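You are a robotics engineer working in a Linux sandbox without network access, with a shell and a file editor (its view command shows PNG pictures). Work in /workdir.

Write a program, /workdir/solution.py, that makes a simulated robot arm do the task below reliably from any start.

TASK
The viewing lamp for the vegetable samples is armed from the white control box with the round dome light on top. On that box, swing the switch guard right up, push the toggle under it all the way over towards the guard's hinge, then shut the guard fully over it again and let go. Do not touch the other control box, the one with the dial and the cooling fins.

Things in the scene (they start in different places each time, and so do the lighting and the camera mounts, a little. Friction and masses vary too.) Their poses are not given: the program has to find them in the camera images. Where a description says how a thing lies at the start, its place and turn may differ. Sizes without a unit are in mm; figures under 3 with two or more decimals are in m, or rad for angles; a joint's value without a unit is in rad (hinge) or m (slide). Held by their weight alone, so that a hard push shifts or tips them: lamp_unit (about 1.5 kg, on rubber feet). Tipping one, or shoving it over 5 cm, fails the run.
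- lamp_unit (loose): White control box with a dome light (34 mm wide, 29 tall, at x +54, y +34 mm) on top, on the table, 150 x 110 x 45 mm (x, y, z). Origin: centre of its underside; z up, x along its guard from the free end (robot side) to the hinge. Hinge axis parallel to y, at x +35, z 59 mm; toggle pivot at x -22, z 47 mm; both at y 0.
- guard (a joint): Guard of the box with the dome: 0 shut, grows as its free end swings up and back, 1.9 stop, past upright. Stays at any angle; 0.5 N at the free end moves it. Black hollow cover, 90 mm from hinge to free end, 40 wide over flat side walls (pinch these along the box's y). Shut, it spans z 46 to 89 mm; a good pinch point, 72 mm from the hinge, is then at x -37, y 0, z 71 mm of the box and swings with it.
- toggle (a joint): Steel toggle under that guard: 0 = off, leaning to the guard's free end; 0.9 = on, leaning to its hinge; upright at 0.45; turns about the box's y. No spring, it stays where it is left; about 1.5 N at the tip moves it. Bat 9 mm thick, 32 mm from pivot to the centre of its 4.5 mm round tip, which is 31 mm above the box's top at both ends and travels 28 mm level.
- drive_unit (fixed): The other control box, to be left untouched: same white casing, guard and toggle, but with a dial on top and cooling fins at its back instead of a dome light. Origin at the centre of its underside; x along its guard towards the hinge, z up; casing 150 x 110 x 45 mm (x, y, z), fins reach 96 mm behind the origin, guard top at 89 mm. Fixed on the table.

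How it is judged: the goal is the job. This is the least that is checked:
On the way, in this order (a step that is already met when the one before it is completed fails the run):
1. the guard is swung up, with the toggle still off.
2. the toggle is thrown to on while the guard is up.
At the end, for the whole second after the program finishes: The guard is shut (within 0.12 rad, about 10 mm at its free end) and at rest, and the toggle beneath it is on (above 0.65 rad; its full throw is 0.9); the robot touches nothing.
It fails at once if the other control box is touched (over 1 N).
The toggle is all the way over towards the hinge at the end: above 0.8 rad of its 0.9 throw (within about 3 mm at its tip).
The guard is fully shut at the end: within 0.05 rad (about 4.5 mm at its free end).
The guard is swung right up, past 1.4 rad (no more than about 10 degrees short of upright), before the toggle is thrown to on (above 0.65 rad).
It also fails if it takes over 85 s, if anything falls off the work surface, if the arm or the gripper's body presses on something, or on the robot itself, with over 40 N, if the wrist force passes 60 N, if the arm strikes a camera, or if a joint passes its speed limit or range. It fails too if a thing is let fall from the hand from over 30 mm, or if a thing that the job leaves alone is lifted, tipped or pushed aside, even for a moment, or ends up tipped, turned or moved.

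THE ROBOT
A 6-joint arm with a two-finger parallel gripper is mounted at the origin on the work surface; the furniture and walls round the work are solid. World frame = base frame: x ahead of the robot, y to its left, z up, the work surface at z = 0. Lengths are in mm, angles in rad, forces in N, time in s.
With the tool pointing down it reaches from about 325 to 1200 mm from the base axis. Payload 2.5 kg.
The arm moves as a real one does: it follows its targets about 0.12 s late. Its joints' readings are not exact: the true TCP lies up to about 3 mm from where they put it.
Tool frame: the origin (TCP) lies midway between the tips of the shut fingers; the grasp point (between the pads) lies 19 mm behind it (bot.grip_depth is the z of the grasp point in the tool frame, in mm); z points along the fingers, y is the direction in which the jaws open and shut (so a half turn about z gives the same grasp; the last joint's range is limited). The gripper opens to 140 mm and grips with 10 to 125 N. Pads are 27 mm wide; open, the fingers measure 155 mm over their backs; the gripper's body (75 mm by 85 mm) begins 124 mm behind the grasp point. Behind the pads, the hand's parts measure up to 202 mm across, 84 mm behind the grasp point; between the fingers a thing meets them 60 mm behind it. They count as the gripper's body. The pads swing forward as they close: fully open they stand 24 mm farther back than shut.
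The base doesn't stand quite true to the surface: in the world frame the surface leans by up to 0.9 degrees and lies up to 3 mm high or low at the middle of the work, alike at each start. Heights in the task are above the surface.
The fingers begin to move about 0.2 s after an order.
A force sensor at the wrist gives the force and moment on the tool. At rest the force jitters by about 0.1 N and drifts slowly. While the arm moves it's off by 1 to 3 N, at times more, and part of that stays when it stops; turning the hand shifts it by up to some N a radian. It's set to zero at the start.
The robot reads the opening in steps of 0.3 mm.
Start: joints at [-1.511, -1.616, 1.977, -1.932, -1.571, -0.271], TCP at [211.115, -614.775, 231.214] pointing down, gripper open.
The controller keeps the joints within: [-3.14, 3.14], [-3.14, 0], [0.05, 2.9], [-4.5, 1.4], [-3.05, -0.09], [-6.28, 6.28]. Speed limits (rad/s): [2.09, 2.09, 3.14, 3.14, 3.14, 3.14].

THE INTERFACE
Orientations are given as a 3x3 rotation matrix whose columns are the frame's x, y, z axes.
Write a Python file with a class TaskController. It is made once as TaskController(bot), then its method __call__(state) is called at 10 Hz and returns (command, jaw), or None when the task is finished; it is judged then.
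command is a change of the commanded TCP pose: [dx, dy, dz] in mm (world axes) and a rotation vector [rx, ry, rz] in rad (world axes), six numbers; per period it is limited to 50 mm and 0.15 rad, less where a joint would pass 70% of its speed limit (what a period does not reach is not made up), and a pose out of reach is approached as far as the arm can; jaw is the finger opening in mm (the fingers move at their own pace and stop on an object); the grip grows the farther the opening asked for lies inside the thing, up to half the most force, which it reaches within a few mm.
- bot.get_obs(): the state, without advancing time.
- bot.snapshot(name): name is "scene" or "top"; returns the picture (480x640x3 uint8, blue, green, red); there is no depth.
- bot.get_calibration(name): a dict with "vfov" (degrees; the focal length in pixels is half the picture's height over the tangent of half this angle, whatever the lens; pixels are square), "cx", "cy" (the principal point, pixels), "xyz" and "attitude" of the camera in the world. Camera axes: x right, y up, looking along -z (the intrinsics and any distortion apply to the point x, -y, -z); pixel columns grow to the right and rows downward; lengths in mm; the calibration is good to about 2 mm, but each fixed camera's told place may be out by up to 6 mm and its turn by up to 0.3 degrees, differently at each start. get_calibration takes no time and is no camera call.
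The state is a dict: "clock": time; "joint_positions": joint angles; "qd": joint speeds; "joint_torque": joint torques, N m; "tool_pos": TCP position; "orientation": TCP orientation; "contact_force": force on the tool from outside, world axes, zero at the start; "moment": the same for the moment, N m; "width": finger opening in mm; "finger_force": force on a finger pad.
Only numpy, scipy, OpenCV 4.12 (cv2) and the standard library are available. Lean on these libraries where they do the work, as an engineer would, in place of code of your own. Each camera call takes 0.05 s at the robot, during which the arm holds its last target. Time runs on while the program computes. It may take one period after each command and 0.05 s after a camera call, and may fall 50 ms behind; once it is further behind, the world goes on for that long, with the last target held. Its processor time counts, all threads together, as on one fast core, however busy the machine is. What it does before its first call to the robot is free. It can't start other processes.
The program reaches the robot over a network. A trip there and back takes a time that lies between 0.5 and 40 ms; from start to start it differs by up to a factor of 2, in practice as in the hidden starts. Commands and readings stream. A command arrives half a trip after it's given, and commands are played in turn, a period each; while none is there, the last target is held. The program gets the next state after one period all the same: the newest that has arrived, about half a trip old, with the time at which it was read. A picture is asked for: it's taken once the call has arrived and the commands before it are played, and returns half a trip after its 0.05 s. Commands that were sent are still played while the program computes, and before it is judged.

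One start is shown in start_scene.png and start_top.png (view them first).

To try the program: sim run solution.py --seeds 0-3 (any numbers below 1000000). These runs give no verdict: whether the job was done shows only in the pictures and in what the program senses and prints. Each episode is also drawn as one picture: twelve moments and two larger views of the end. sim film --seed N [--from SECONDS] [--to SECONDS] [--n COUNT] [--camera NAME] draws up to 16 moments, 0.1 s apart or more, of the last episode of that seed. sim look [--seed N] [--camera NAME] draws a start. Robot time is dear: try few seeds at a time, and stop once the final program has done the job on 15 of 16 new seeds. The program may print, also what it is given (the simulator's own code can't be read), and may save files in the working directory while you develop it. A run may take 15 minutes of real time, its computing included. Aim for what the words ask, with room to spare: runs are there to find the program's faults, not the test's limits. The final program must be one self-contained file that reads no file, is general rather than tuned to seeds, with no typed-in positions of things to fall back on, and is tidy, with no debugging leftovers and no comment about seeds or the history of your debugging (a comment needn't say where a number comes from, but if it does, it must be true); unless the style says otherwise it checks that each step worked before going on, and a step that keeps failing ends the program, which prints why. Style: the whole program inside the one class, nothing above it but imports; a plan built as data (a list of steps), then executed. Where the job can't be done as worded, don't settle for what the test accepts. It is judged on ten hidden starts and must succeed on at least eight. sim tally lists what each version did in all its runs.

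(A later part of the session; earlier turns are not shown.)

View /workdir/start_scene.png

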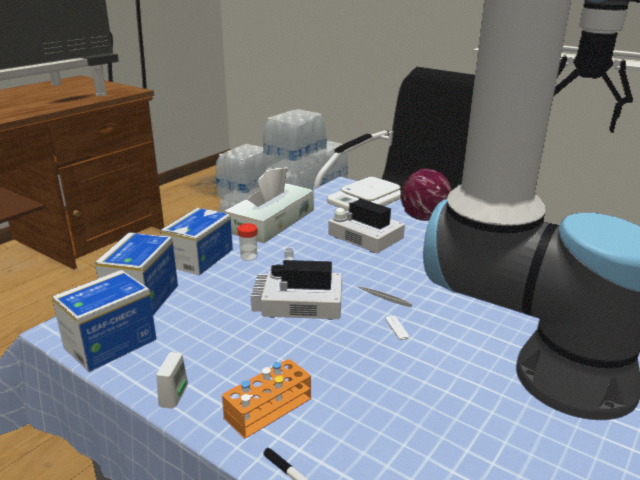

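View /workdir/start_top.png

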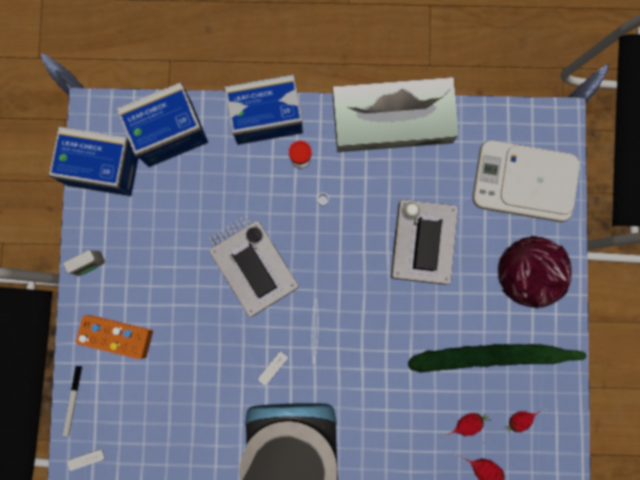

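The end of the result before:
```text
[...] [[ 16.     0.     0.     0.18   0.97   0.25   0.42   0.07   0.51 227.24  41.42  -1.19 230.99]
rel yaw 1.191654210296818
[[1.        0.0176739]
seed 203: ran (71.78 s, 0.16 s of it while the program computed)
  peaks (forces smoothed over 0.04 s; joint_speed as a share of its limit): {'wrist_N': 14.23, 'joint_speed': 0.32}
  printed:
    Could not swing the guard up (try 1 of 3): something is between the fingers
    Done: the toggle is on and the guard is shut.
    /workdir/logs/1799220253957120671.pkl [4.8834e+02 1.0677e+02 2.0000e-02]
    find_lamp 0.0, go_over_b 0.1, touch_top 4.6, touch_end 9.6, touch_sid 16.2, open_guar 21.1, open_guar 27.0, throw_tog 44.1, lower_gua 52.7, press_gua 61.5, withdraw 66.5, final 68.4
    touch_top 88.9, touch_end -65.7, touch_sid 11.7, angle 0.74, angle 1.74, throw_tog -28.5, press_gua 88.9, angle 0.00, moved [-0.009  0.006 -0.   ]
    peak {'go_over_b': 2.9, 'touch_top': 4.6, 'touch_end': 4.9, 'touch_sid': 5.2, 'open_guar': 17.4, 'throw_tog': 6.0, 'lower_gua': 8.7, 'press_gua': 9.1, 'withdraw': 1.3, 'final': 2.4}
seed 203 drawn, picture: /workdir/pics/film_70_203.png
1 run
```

```bash
cd /workdir; cat solution.py; awk 'length>110' solution.py; sim run solution.py --seeds 1000-1007
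```

```text
import itertools

import cv2
import numpy as np
from scipy.ndimage import map_coordinates
from scipy.optimize import minimize
from scipy.spatial.transform import Rotation


class TaskController:
    """Arms the lamp: guard up, toggle on, guard shut.

    The top camera picks out the box with the dome and gives its heading and rough place;
    three light touches on its guard then fix the place as the arm itself measures it.
    The hand points down throughout, with its jaws along the box's y. Points are in the
    box's frame (mm) unless a name says otherwise.
    """

    PERIOD = 0.1
    TRIES = 3
    X, Y, Z = np.eye(3)

    # The control boxes.
    LID_HALF_LENGTH, LID_HALF_WIDTH, LID_Z = 75.0, 55.0, 45.0
    GUARD_END, GUARD_HALF_WIDTH, GUARD_BOTTOM, GUARD_TOP = -55.0, 20.0, 46.0, 89.0
    HINGE = np.array([35.0, 0.0, 59.0])
    PINCH = np.array([-37.0, 0.0, 71.0])
    TOGGLE_PIVOT = np.array([-22.0, 0.0, 47.0])
    TOGGLE_RADIUS, TOGGLE_LEAN = 4.5, 0.45
    DOME, DIAL = np.array([54.0, 34.0, 55.0]), np.array([54.0, -34.0, 60.0])

    # The hand.
    PAD_HALF_WIDTH = 13.5
    TIP_BELOW_PINCH = 15.0
    STRADDLE_JAW = 80.0  # clears the guard in spite of the camera's error
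    LOOSE_JAW = 56.0  # clears the guard once it has been touched
    PINCH_FORCE = 3.5  # light, so that the guard pivots between the pads
    PINCH_STIFFNESS = 11.0  # N on a pad per mm of opening
    SIDE_GIVE = 0.03  # mm per period and N of side load on the guard
    FORCE_LIMIT = 20.0

    # The motions.
    TRAVEL_Z = 220.0
    SWING_TO, NUDGE_TO, UP_ENOUGH = 1.7, 1.76, 1.57
    PRESS_X = -35.0
    PUSH_Z = 69.0

    class StepFailed(Exception):
        """A step did not have its effect; the message says why."""

    def __init__(self, bot):
        self.bot = bot
        self.camera = bot.get_calibration("top")
        self.state = bot.get_obs()
        self.target = self.state["tool_pos"].copy()
        self.attitude = Rotation.from_matrix(self.state["orientation"])
        self.jaw = self.state["width"]
        self.seen_pose = None  # the box's (x, y, heading) according to the camera
        self.origin = self.axes = None  # the box's frame according to the arm
        self.guard_angle = 0.0  # None from when the guard is moved until it is next seen
        plan = [
            ("find the box with the dome", self.find_lamp_box),
            ("go over the box", self.go_over_box),
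            ("touch the guard's top", self.touch_top),
            ("touch the guard's free end", self.touch_end),
            ("touch the guard's side", self.touch_side),
            ("swing the guard up", self.open_guard),
            ("throw the toggle", self.throw_toggle),
            ("swing the guard down", self.lower_guard),
            ("press the guard shut", self.press_guard),
            ("withdraw", self.withdraw),
        ]
        self.commands = self.execute(plan)

    def __call__(self, state):
        self.state = state
        return next(self.commands, None)

    def execute(self, plan):
        """Yields the commands of each step in turn; a step that keeps failing ends the run."""
        for name, step in plan:
            for attempt in range(1, self.TRIES + 1):
                try:
                    yield from step()
                    break
                except self.StepFailed as why:
                    print(f"Could not {name} (try {attempt} of {self.TRIES}): {why}")
            else:
                print(f"Stopped: could not {name}.")
                return
        print("Done: the toggle is on and the guard is shut.")

    # ---- Steps ----

    def find_lamp_box(self):
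        yield from self.wait(1)
        picture = self.look()
        lamps = [pose for pose in self.find_boxes(picture) if self.has_dome(picture, pose)]
        if len(lamps) != 1:
            raise self.StepFailed(f"{len(lamps)} such boxes are in view")
        self.seen_pose = lamps[0]
        self.origin = np.array([*self.seen_pose[:2], 0.0])
        self.axes = Rotation.from_euler("z", self.seen_pose[2]).as_matrix()

    def go_over_box(self):
        self.jaw = 0.0
        yield from self.travel(self.to_world([self.PRESS_X, 0, self.TRAVEL_Z]))
        yield from self.wait(4)
        miss = np.linalg.norm(self.state["tool_pos"] - self.target)
        if miss > 1.5:
            self.target = self.state["tool_pos"].copy()
            self.attitude = Rotation.from_matrix(self.state["orientation"])
            raise self.StepFailed(f"the hand stopped {miss:.0f} mm short")

    def touch_top(self):
        yield from self.move([self.PRESS_X, 0, self.GUARD_TOP + 11], speed=110)
        contact = yield from self.probe(-self.Z, reach=22, speed=4)
        self.shift_frame(self.Z * (contact[2] - self.GUARD_TOP))

    def touch_end(self):
        expected = self.GUARD_END - self.PAD_HALF_WIDTH
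        yield from self.move([expected - 19, 0, self.here()[2]])
        yield from self.move([expected - 19, 0, self.pinch_tip(0)[2]])
        contact = yield from self.probe(self.X, reach=38, speed=5.5)
        self.shift_frame(self.X * (contact[0] - expected))

    def touch_side(self):
        yield from self.set_jaw(self.STRADDLE_JAW)
        yield from self.move(self.pinch_tip(0))
        gap = self.state["width"] / 2 - self.GUARD_HALF_WIDTH
        contact = yield from self.probe(self.Y, reach=2 * gap, speed=6)
        self.shift_frame(self.Y * (contact[1] - gap))
        yield from self.move(self.pinch_tip(0))

    def open_guard(self):
        yield from self.swing_guard(self.SWING_TO)
        # The guard lags as it pivots in the pinch, so the shut fingertips push it the rest of the way.
        lip = self.swung(np.array([self.GUARD_END, 0, self.GUARD_BOTTOM]), self.NUDGE_TO)
        tip = lip - [self.PAD_HALF_WIDTH, 0, 18]
        yield from self.move(tip - 50 * self.X)
        yield from self.shut_fingers()
        yield from self.move(tip, speed=35)
        yield from self.wait(2)
        yield from self.move(tip - 8 * self.X)
        yield from self.measure_guard()
        if self.guard_angle < self.UP_ENOUGH:
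            raise self.StepFailed(f"it stands at only {self.guard_angle:.2f} rad")

    def throw_toggle(self):
        # The shut fingers' lower edge meets the bat, leaning at its stop, with the TCP at this x.
        rise = self.PUSH_Z - self.TOGGLE_PIVOT[2]
        stop = (self.TOGGLE_PIVOT[0] + rise * np.tan(self.TOGGLE_LEAN)
                - self.TOGGLE_RADIUS / np.cos(self.TOGGLE_LEAN) - self.PAD_HALF_WIDTH)
        start = [stop - 32, 0, self.PUSH_Z]
        self.jaw = 0.0
        yield from self.approach(start)
        yield from self.move([stop - 4, 0, self.PUSH_Z], speed=14)
        contact = yield from self.probe(self.X, reach=9, speed=3, pad_force=2.3)
        if contact[0] < stop - 1.5:
            raise self.StepFailed(f"it stuck {stop - contact[0]:.1f} mm before its stop")

    def lower_guard(self):
        yield from self.swing_guard(0.0)

    def press_guard(self):
        yield from self.move([self.PRESS_X, 0, self.GUARD_TOP + 35])
        yield from self.shut_fingers()
        yield from self.move([self.PRESS_X, 0, self.GUARD_TOP + 3], speed=30)
        contact = yield from self.probe(-self.Z, reach=7, speed=3, pad_force=1.5)
        gap = contact[2] - self.GUARD_TOP
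        if abs(gap) > 1.2:
            raise self.StepFailed(f"its top is {gap:.1f} mm from its height when shut")

    def withdraw(self):
        yield from self.move([self.PRESS_X, 0, self.TRAVEL_Z], speed=110)
        yield from self.wait(4)
        if self.state["finger_force"] > 0.5:
            raise self.StepFailed("the fingers still touch something")

    # ---- Handling the guard ----

    def swung(self, points, angle):
        """Where points of the shut guard are when it stands at the angle."""
        return self.HINGE + Rotation.from_euler("y", angle).apply(points - self.HINGE)

    def pinch_tip(self, angle):
        return self.swung(self.PINCH, angle) - self.TIP_BELOW_PINCH * self.Z

    def swing_guard(self, goal):
        """Pinches the guard, leads it round its hinge to the goal angle and lets go."""
        if self.guard_angle is None:
            yield from self.measure_guard()
        start, self.guard_angle = self.guard_angle, None
        if np.linalg.norm(self.here() - self.pinch_tip(start)) > 1.0:
            yield from self.rise()
            self.jaw = self.LOOSE_JAW
            yield from self.approach(self.pinch_tip(start))
        yield from self.wait(3)
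        unloaded, side = self.force()[1], 0.0
        try:
            yield from self.pinch()
            for share in self.ramp(10 + int(16 * abs(goal - start))):
                self.check_force()
                side = np.clip(side + self.SIDE_GIVE * (self.force()[1] - unloaded), -3, 3)
                tip = self.pinch_tip(start + share * (goal - start)) + side * self.Y
                yield self.command(self.to_world(tip))
            yield from self.wait(3)
            if self.state["finger_force"] < 0.3:
                raise self.StepFailed("the guard slipped from the fingers")
        except self.StepFailed:
            yield from self.set_jaw(self.LOOSE_JAW)
            raise
        yield from self.set_jaw(self.LOOSE_JAW)

    def pinch(self):
        yield from self.set_jaw(2 * self.GUARD_HALF_WIDTH + 0.2)
        for _ in range(8):
            lack = self.PINCH_FORCE - self.state["finger_force"]
            if abs(lack) < 1.5:
                return
            self.jaw -= lack / self.PINCH_STIFFNESS
            yield from self.wait(4)
        raise self.StepFailed("no light hold on the guard")

    def measure_guard(self):
        """Moves the arm out of the camera's view of the box and reads the guard's angle."""
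        yield from self.rise()
        over_box = self.to_world([0, 0, self.TRAVEL_Z])
        yield from self.travel(Rotation.from_euler("z", -0.6).apply(over_box))
        yield from self.wait(1)
        picture = self.look()
        angles = np.arange(0, 1.95, 0.02)
        contrast = [self.outline_contrast(picture, self.seen_pose, angle) for angle in angles]
        if max(contrast) < 0.2 * self.lid_brightness(picture, self.seen_pose):
            raise self.StepFailed("the guard is not to be seen")
        self.guard_angle = angles[np.argmax(contrast)]

    # ---- Motion ----

    def to_world(self, point):
        return self.origin + self.axes @ point

    def to_box(self, world_point):
        return self.axes.T @ (world_point - self.origin)

    def shift_frame(self, offset):
        self.origin = self.to_world(offset)

    def here(self):
        return self.to_box(self.target)

    def force(self):
        return self.axes.T @ self.state["contact_force"]

    def check_force(self):
        load = np.linalg.norm(self.force())
        if load > self.FORCE_LIMIT:
            raise self.StepFailed(f"the hand met {load:.0f} N")

    def command(self, world_point, turn=(0.0, 0.0, 0.0)):
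        step, self.target = world_point - self.target, world_point
        self.attitude = Rotation.from_rotvec(turn) * self.attitude
        return np.r_[step, turn], self.jaw

    @staticmethod
    def ramp(periods):
        """The share of a way that is covered after each period, starting and ending softly."""
        return (1 - np.cos(np.linspace(0, np.pi, periods + 1)[1:])) / 2

    def wait(self, periods):
        for _ in range(periods):
            yield self.command(self.target)

    def set_jaw(self, opening):
        self.jaw = opening
        yield from self.wait(5 + int(abs(opening - self.state["width"]) / 25))

    def shut_fingers(self):
        """Shuts the fingers on nothing; if something is between them, they let go of it."""
        self.jaw = 0.0
        for _ in range(15):
            yield from self.wait(1)
            if self.state["width"] < 1.0:
                return
            if self.state["finger_force"] > 1.0 and self.state["width"] > 5.0:
                break
        yield from self.set_jaw(self.LOOSE_JAW)
        raise self.StepFailed("something is between the fingers")

    def move(self, point, speed=80.0):
        """A straight move; if the hand runs into something, it goes back the way it came."""
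        start, goal = self.target, self.to_world(point)
        distance = np.linalg.norm(goal - start)
        if distance < 0.1:
            return
        path = start + np.outer(self.ramp(3 + int(distance / speed / self.PERIOD)), goal - start)
        for done, waypoint in enumerate(path):
            yield self.command(waypoint)
            try:
                self.check_force()
            except self.StepFailed:
                for earlier in [*path[:done][::-1], start]:
                    yield self.command(earlier)
                raise
        yield from self.wait(1)

    def rise(self):
        yield from self.move([*self.here()[:2], self.TRAVEL_Z], speed=140)

    def travel(self, world_goal):
        """Goes round the robot's base to the goal, turning the jaws to the box's y."""
        start, goal = (np.array([np.hypot(x, y), np.arctan2(y, x), z])
                       for x, y, z in (self.target, world_goal))
        facing = Rotation.from_matrix(self.axes @ np.diag([1.0, -1.0, -1.0]))
        turn = (facing * self.attitude.inv()).as_rotvec()
        length = np.linalg.norm((goal - start) * [1, max(start[0], goal[0]), 1])
        shares = self.ramp(4 + int(max(length / 28, np.linalg.norm(turn) / 0.07)))
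        for share, gain in zip(shares, np.diff(shares, prepend=0)):
            radius, bearing, z = start + share * (goal - start)
            waypoint = np.array([radius * np.cos(bearing), radius * np.sin(bearing), z])
            yield self.command(waypoint, gain * turn)
        yield from self.wait(1)

    def approach(self, point):
        """Comes straight down on the point from travel height."""
        yield from self.rise()
        yield from self.travel(self.to_world([*point[:2], self.TRAVEL_Z]))
        yield from self.move(point, speed=110)

    def probe(self, direction, reach, speed, pad_force=0.3):
        """Creeps until the fingers meet something, backs off and returns where that was."""
        yield from self.wait(2)
        start, rest = self.here(), self.force()
        for way in np.arange(0, reach, speed * self.PERIOD)[1:]:
            yield self.command(self.to_world(start + way * direction))
            if self.state["finger_force"] > pad_force or (rest - self.force()) @ direction > 6:
                contact = self.to_box(self.state["tool_pos"])
                yield self.command(self.to_world(contact - direction))
                yield from self.move(contact - 6 * direction)
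                return contact
        yield from self.move(start)
        raise self.StepFailed(f"nothing was met within {reach:.0f} mm")

    # ---- Vision ----

    def look(self):
        """The top camera's smoothed red channel, in which a white lid stands out from the blue cloth."""
        frames = [self.bot.snapshot("top")[:, :, 2] for _ in range(2)]
        return cv2.GaussianBlur(np.mean(frames, axis=0, dtype=np.float32), (0, 0), 1.0)

    def focal_length(self):
        return 240 / np.tan(np.radians(self.camera["vfov"]) / 2)

    def project(self, pose, points):
        """The pixels of points of a box that stands at pose (x, y, heading)."""
        world = Rotation.from_euler("z", pose[2]).apply(points) + [pose[0], pose[1], 0]
        x, y, z = ((world - self.camera["xyz"]) @ self.camera["attitude"]).T
        scale = self.focal_length() / -z
        return np.c_[self.camera["cx"] + scale * x, self.camera["cy"] - scale * y]

    def unproject(self, pixels, height):
        """The world (x, y) at which the pixels' rays pass the height."""
        camera = self.camera
        rays = np.c_[pixels[:, 0] - camera["cx"], camera["cy"] - pixels[:, 1],
                     np.full(len(pixels), -self.focal_length())] @ camera["attitude"].T
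        return (camera["xyz"] + rays * (height - camera["xyz"][2]) / rays[:, 2:])[:, :2]

    @staticmethod
    def sample(picture, pixels):
        return map_coordinates(picture, [pixels[..., 1], pixels[..., 0]], order=1, mode="nearest")

    def patch(self, picture, pose, centre, half_x, half_y):
        """The brightness over a level rectangle on the box."""
        grid = itertools.product(np.linspace(-half_x, half_x, 7), np.linspace(-half_y, half_y, 7), [0])
        return self.sample(picture, self.project(pose, np.array(list(grid)) + centre))

    def border(self, picture, pose, margin):
        """The brightness along the lid's two sides and its front, the margin outside its edge."""
        x, y = self.LID_HALF_LENGTH + margin, self.LID_HALF_WIDTH + margin
        return np.array([self.patch(picture, pose, [-15, y, self.LID_Z], 40, 2),
                         self.patch(picture, pose, [-15, -y, self.LID_Z], 40, 2),
                         self.patch(picture, pose, [-x, 0, self.LID_Z], 2, 35)])

    def lid_brightness(self, picture, pose):
        return np.median(self.border(picture, pose, -8))

    def outline_contrast(self, picture, pose, angle=0.0):
        """How much darker it is just inside the guard's predicted outline than just outside."""
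        corners = np.array(list(itertools.product(
            (self.GUARD_END, self.HINGE[0]), (-self.GUARD_HALF_WIDTH, self.GUARD_HALF_WIDTH),
            (self.GUARD_BOTTOM, self.GUARD_TOP))))
        pixels = self.project(pose, self.swung(corners, angle))
        hull = pixels[cv2.convexHull(pixels.astype(np.float32), returnPoints=False)[:, 0]]
        sides = np.roll(hull, -1, axis=0) - hull
        lengths = np.linalg.norm(sides, axis=1)
        outward = 1.5 * sides[:, ::-1] * [1, -1] / lengths[:, None]
        outline = hull + np.linspace(0.05, 0.95, 24)[:, None, None] * sides
        steps = self.sample(picture, outline + outward) - self.sample(picture, outline - outward)
        return np.average(steps.mean(axis=0), weights=lengths)

    def find_boxes(self, picture):
        """The poses of all dark, guard-sized blocks that lie on a white casing."""
        wide, narrow = (cv2.getStructuringElement(cv2.MORPH_ELLIPSE, (n, n)) for n in (41, 17))
        dark = picture < 0.65 * cv2.morphologyEx(picture, cv2.MORPH_CLOSE, wide)
        blocks = cv2.morphologyEx(dark.astype(np.uint8), cv2.MORPH_OPEN, narrow)
        poses = []
        for contour in cv2.findContours(blocks, cv2.RETR_LIST, cv2.CHAIN_APPROX_NONE)[0]:
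            outline = self.unproject(contour[:, 0], (self.GUARD_BOTTOM + self.GUARD_TOP) / 2)
            centre, size, degrees = cv2.minAreaRect(outline.astype(np.float32))
            if not (70 < max(size) < 130 and 28 < min(size) < 70):
                continue
            pose = self.fit_box(picture, centre, np.radians(degrees + 90 * (size[1] > size[0])))
            if self.has_casing(picture, pose):
                poses.append(pose)
        return poses

    def fit_box(self, picture, guard_centre, long_axis):
        """The pose, near a rough centre and direction, at which the shut guard's outline fits best."""
        along = np.array([np.cos(long_axis), np.sin(long_axis)])
        along *= np.sign(along[0])  # the free end is on the robot's side
        origin = guard_centre - along * (self.GUARD_END + self.HINGE[0]) / 2
        guess = np.array([*origin, np.arctan2(along[1], along[0])])
        simplex = np.vstack([guess, guess + np.diag([3, 3, 0.05])])
        return minimize(lambda pose: -self.outline_contrast(picture, pose), guess, method="Nelder-Mead",
                        options={"initial_simplex": simplex, "xatol": 0.02, "fatol": 0.01}).x

    def has_casing(self, picture, pose):
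        """True if the lid is evenly bright at its sides and front, and brighter than what lies beyond."""
        rim, beyond = self.border(picture, pose, -8), self.border(picture, pose, 16)
        lid = np.median(rim)
        even = np.percentile(np.abs(rim - lid), 90) < 0.12 * lid
        return even and np.median(beyond, axis=1).max() < 0.89 * lid

    def has_dome(self, picture, pose):
        """True if the lid is bare at the black dial's place and shaded round the dome's."""
        lid = self.lid_brightness(picture, pose)
        no_dial = np.median(self.patch(picture, pose, self.DIAL, 7, 7)) > 0.75 * lid
        return no_dial and self.patch(picture, pose, self.DOME, 15, 15).std() > 0.04 * lid
seed 1000: ran (57.61 s, 0.07 s of it while the program computed)
  peaks (forces smoothed over 0.04 s; joint_speed as a share of its limit): {'wrist_N': 11.53, 'joint_speed': 0.32}
  printed:
    Done: the toggle is on and the guard is shut.
seed 1001: ran (62.8 s, 0.06 s of it while the program computed)
  peaks (forces smoothed over 0.04 s; joint_speed as a share of its limit): {'wrist_N': 11.54, 'joint_speed': 0.28}
  printed:
    Done: the toggle is on and the guard is shut.
seed 1002: ran (59.32 s, 0.06 s of it while the program computed)
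  peaks (forces smoothed over 0.04 s; joint_speed as a share of its limit): {'wrist_N': 7.48, 'joint_speed': 0.28}
  printed:
    Done: the toggle is on and the guard is shut.
seed 1003: ran (60.73 s, 0.08 s of it while the program computed)
  peaks (forces smoothed over 0.04 s; joint_speed as a share of its limit): {'wrist_N': 9.36, 'joint_speed': 0.29}
  printed:
    Done: the toggle is on and the guard is shut.
seed 1004: ran (63.51 s, 0.06 s of it while the program computed)
  peaks (forces smoothed over 0.04 s; joint_speed as a share of its limit): {'wrist_N': 7.72, 'joint_speed': 0.29}
  printed:
    Done: the toggle is on and the guard is shut.
seed 1005: ran (63.77 s, 0.11 s of it while the program computed)
  peaks (forces smoothed over 0.04 s; joint_speed as a share of its limit): {'wrist_N': 9.83, 'joint_speed': 0.3}
  printed:
    Done: the toggle is on and the guard is shut.
seed 1006: ran (58.73 s, 0.07 s of it while the program computed)
  peaks (forces smoothed over 0.04 s; joint_speed as a share of its limit): {'wrist_N': 9.91, 'joint_speed': 0.27}
  printed:
    Done: the toggle is on and the guard is shut.
seed 1007: ran (58.91 s, 0.05 s of it while the program computed)
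  peaks (forces smoothed over 0.04 s; joint_speed as a share of its limit): {'wrist_N': 10.42, 'joint_speed': 0.3}
  printed:
    Done: the toggle is on and the guard is shut.
seed 1000 drawn, picture: /workdir/pics/film_78_1000.png
seed 1001 drawn, picture: /workdir/pics/film_78_1001.png
seed 1002 drawn, picture: /workdir/pics/film_78_1002.png
seed 1003 drawn, picture: /workdir/pics/film_78_1003.png
seed 1004 drawn, picture: /workdir/pics/film_78_1004.png
seed 1005 drawn, picture: /workdir/pics/film_78_1005.png
seed 1006 drawn, picture: /workdir/pics/film_78_1006.png
seed 1007 drawn, picture: /workdir/pics/film_78_1007.png
8 run
```

```bash
cd /workdir; sim run solution.py --seeds 1008-1015 | grep -v drawn; python3 - <<'E'
import cv2,glob,numpy as np
F=sorted(glob.glob('pics/film_*_10[01]?.png'),key=lambda f:f[-8:])
I=[cv2.imread(f) for f in F]; print(len(I),I[0].shape)
cv2.imwrite('pics/a.png',np.vstack([np.hstack([i[675+110:675+320,130:490] for i in I[k:k+4]]) for k in range(0,16,4)]))
E
sim film --seed 1000 --from 33 --to 43 --n 6 --camera scene; sim tally
```

View /workdir/pics/a.png

```text
seed 1008: ran (59.43 s, 0.08 s of it while the program computed)
  peaks (forces smoothed over 0.04 s; joint_speed as a share of its limit): {'wrist_N': 6.7, 'joint_speed': 0.28}
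  printed:
    Done: the toggle is on and the guard is shut.
seed 1009: ran (60.35 s, 0.09 s of it while the program computed)
  peaks (forces smoothed over 0.04 s; joint_speed as a share of its limit): {'wrist_N': 8.69, 'joint_speed': 0.29}
  printed:
    Done: the toggle is on and the guard is shut.
seed 1010: ran (58.01 s, 0.07 s of it while the program computed)
  peaks (forces smoothed over 0.04 s; joint_speed as a share of its limit): {'wrist_N': 9.54, 'joint_speed': 0.31}
  printed:
    Done: the toggle is on and the guard is shut.
seed 1011: ran (55.43 s, 0.07 s of it while the program computed)
  peaks (forces smoothed over 0.04 s; joint_speed as a share of its limit): {'wrist_N': 8.71, 'joint_speed': 0.3}
  printed:
    Done: the toggle is on and the guard is shut.
seed 1012: ran (60.02 s, 0.07 s of it while the program computed)
  peaks (forces smoothed over 0.04 s; joint_speed as a share of its limit): {'wrist_N': 7.96, 'joint_speed': 0.3}
  printed:
    Done: the toggle is on and the guard is shut.
seed 1013: ran (61.53 s, 0.07 s of it while the program computed)
  peaks (forces smoothed over 0.04 s; joint_speed as a share of its limit): {'wrist_N': 9.56, 'joint_speed': 0.28}
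  printed:
    Done: the toggle is on and the guard is shut.
seed 1014: ran (57.23 s, 0.07 s of it while the program computed)
  peaks (forces smoothed over 0.04 s; joint_speed as a share of its limit): {'wrist_N': 7.17, 'joint_speed': 0.29}
  printed:
    Done: the toggle is on and the guard is shut.
seed 1015: ran (59.66 s, 0.1 s of it while the program computed)
  peaks (forces smoothed over 0.04 s; joint_speed as a share of its limit): {'wrist_N': 8.96, 'joint_speed': 0.27}
  printed:
    Done: the toggle is on and the guard is shut.
8 run
16 (1125, 1200, 3)
picture: /workdir/pics/part_1_1000.png
version 1, grab.py: 2 runs, on seeds 0-1; peak wrist force 0 N, highest fall 0 mm, largest shift of a thing to be left alone 0 mm
version 2, grab.py: 58 runs, on seeds 2-23,100-135; peak wrist force 0 N, highest fall 0 mm, largest shift of a thing to be left alone 0 mm
version 3, dev.py: 1 runs, on seeds 1; peak wrist force 20 N, highest fall 0 mm, largest shift of a thing to be left alone 0 mm
version 4, dev.py: 2 runs, on seeds 1-2; peak wrist force 10 N, highest fall 0 mm, largest shift of a thing to be left alone 0 mm
version 5, dev.py: 2 runs, on seeds 11,14; peak wrist force 12 N, highest fall 0 mm, largest shift of a thing to be left alone 0 mm
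version 6, dev.py: 3 runs, on seeds 200-202; peak wrist force 12 N, highest fall 0 mm, largest shift of a thing to be left alone 0 mm
version 7, fault.py: 1 runs, on seeds 203; peak wrist force 29 N, highest fall 25 mm, largest shift of a thing to be left alone 0 mm
version 8, fault.py: 1 runs, on seeds 203; peak wrist force 14 N, highest fall 0 mm, largest shift of a thing to be left alone 0 mm
version 9, solution.py as it stands: 16 runs, on seeds 1000-1015; peak wrist force 12 N, highest fall 0 mm, largest shift of a thing to be left alone 0 mm
```

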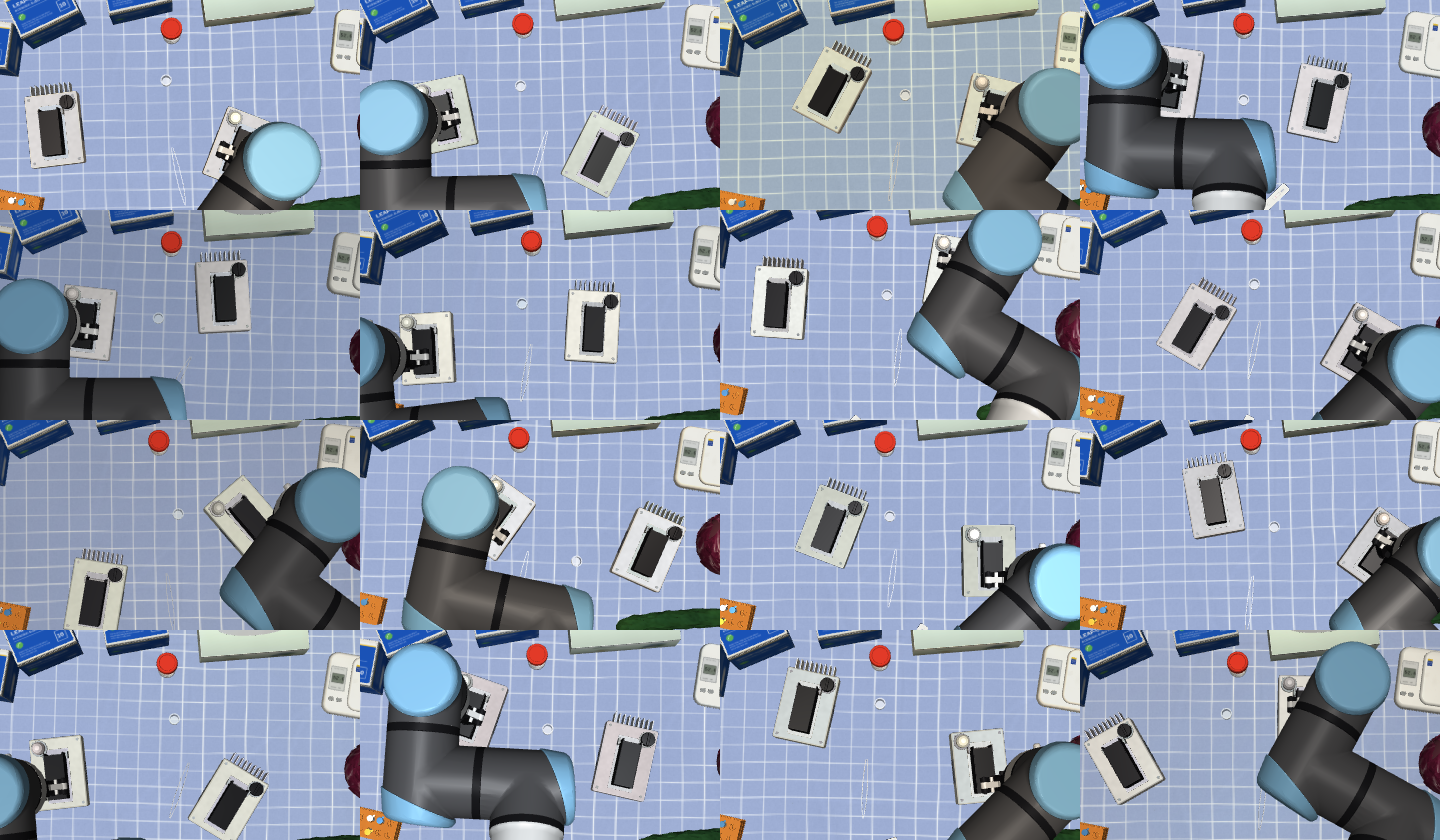

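```bash
cd /workdir; sim film --seed 1005 --from 36 --to 46 --n 2 --camera scene;  sim film --seed 1000 --from 31 --to 41 --n 2 --camera scene; python3 -c "
import cv2,glob,os
F=sorted(glob.glob('pics/part_*'),key=os.path.getmtime)[-2:]; print(F,[cv2.imread(f).shape for f in F])
import numpy as np
cv2.imwrite('pics/a.png',np.vstack([cv2.resize(cv2.imread(f),None,fx=1.5,fy=1.5,interpolation=cv2.INTER_CUBIC) for f in F]))"
```

View /workdir/pics/a.png

```text
picture: /workdir/pics/part_2_1005.png
picture: /workdir/pics/part_3_1000.png
['pics/part_2_1005.png', 'pics/part_3_1000.png'] [(450, 1200, 3), (450, 1200, 3)]
```

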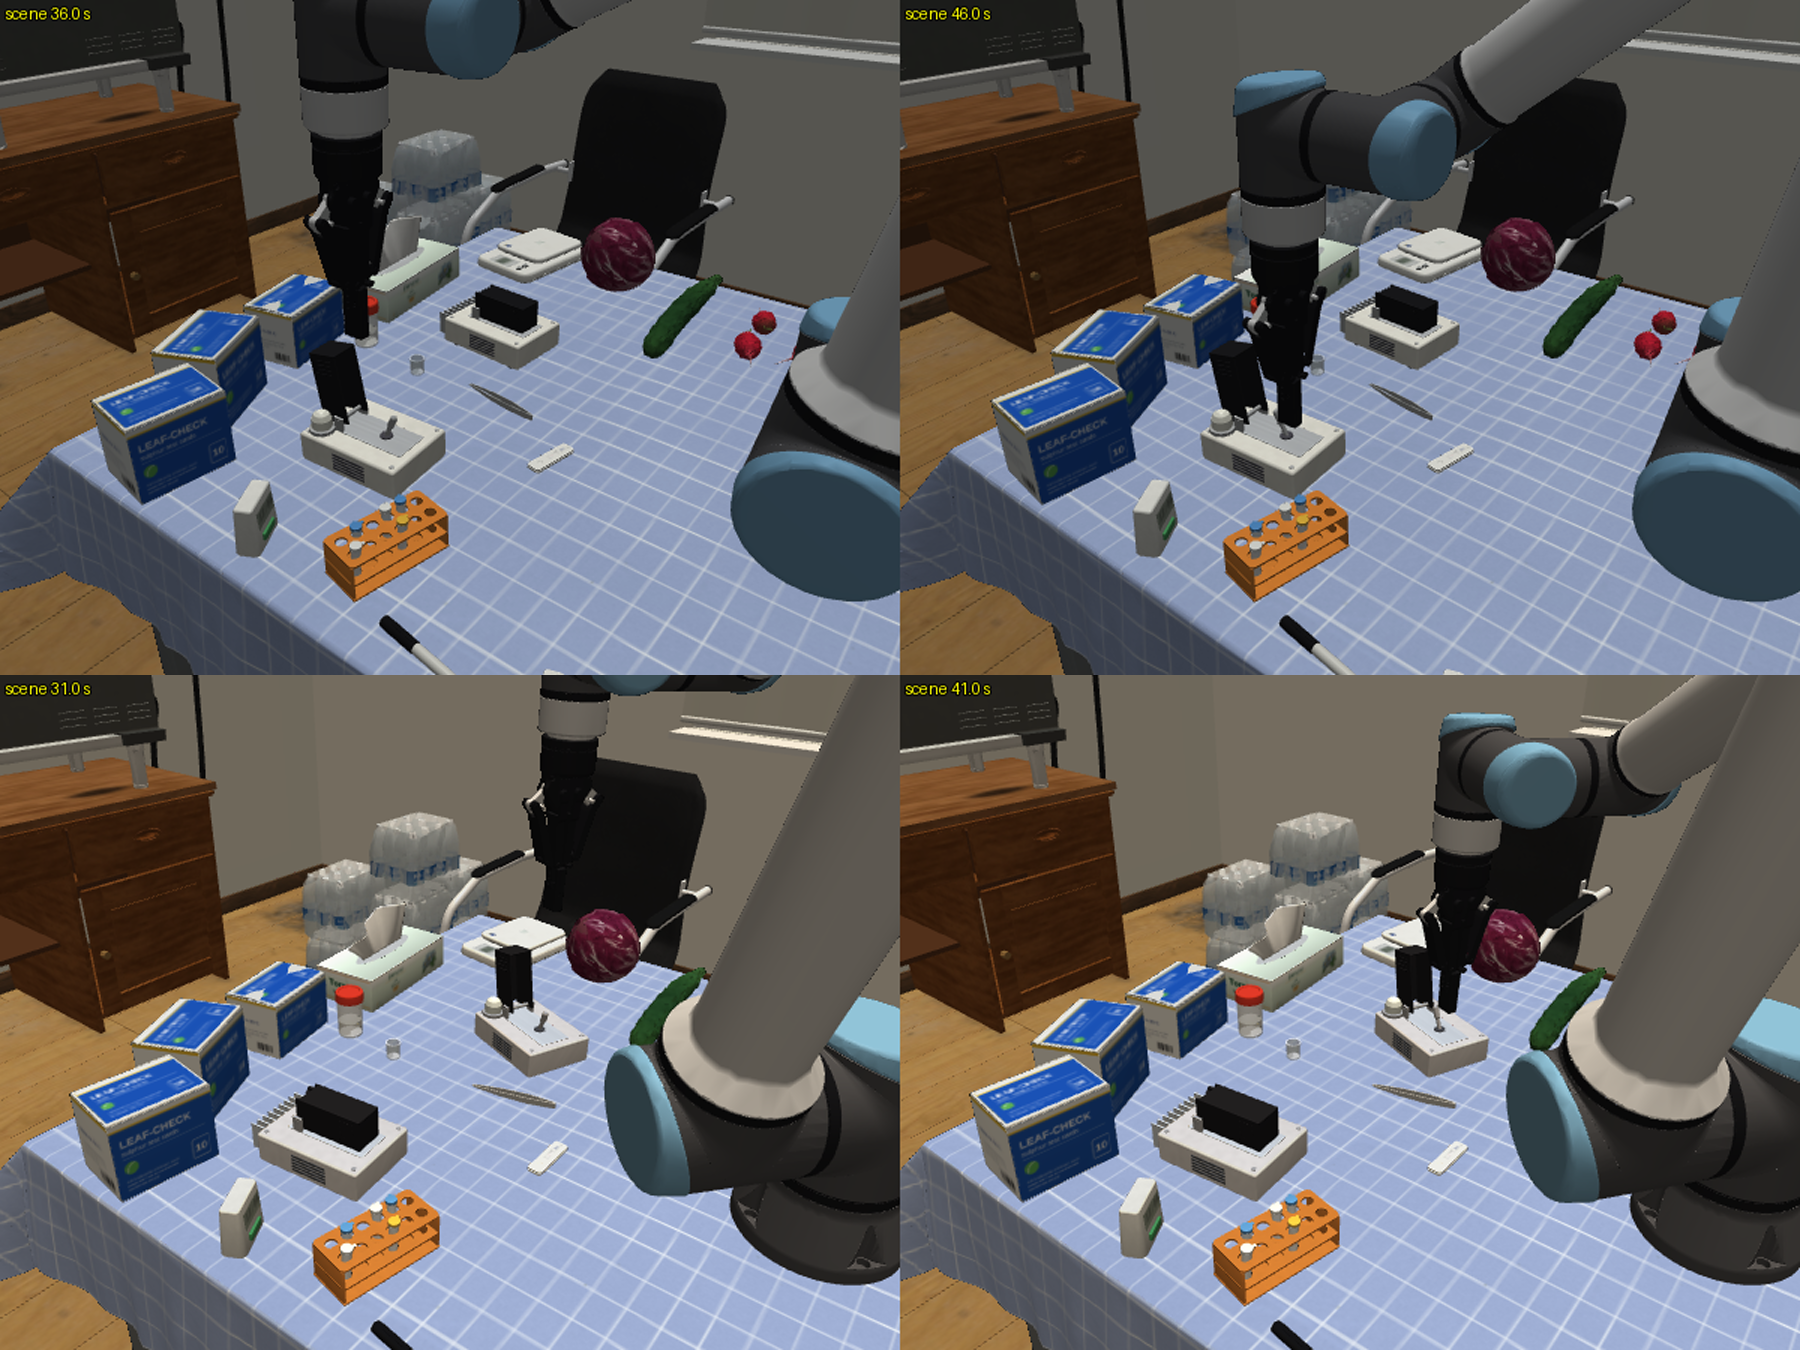

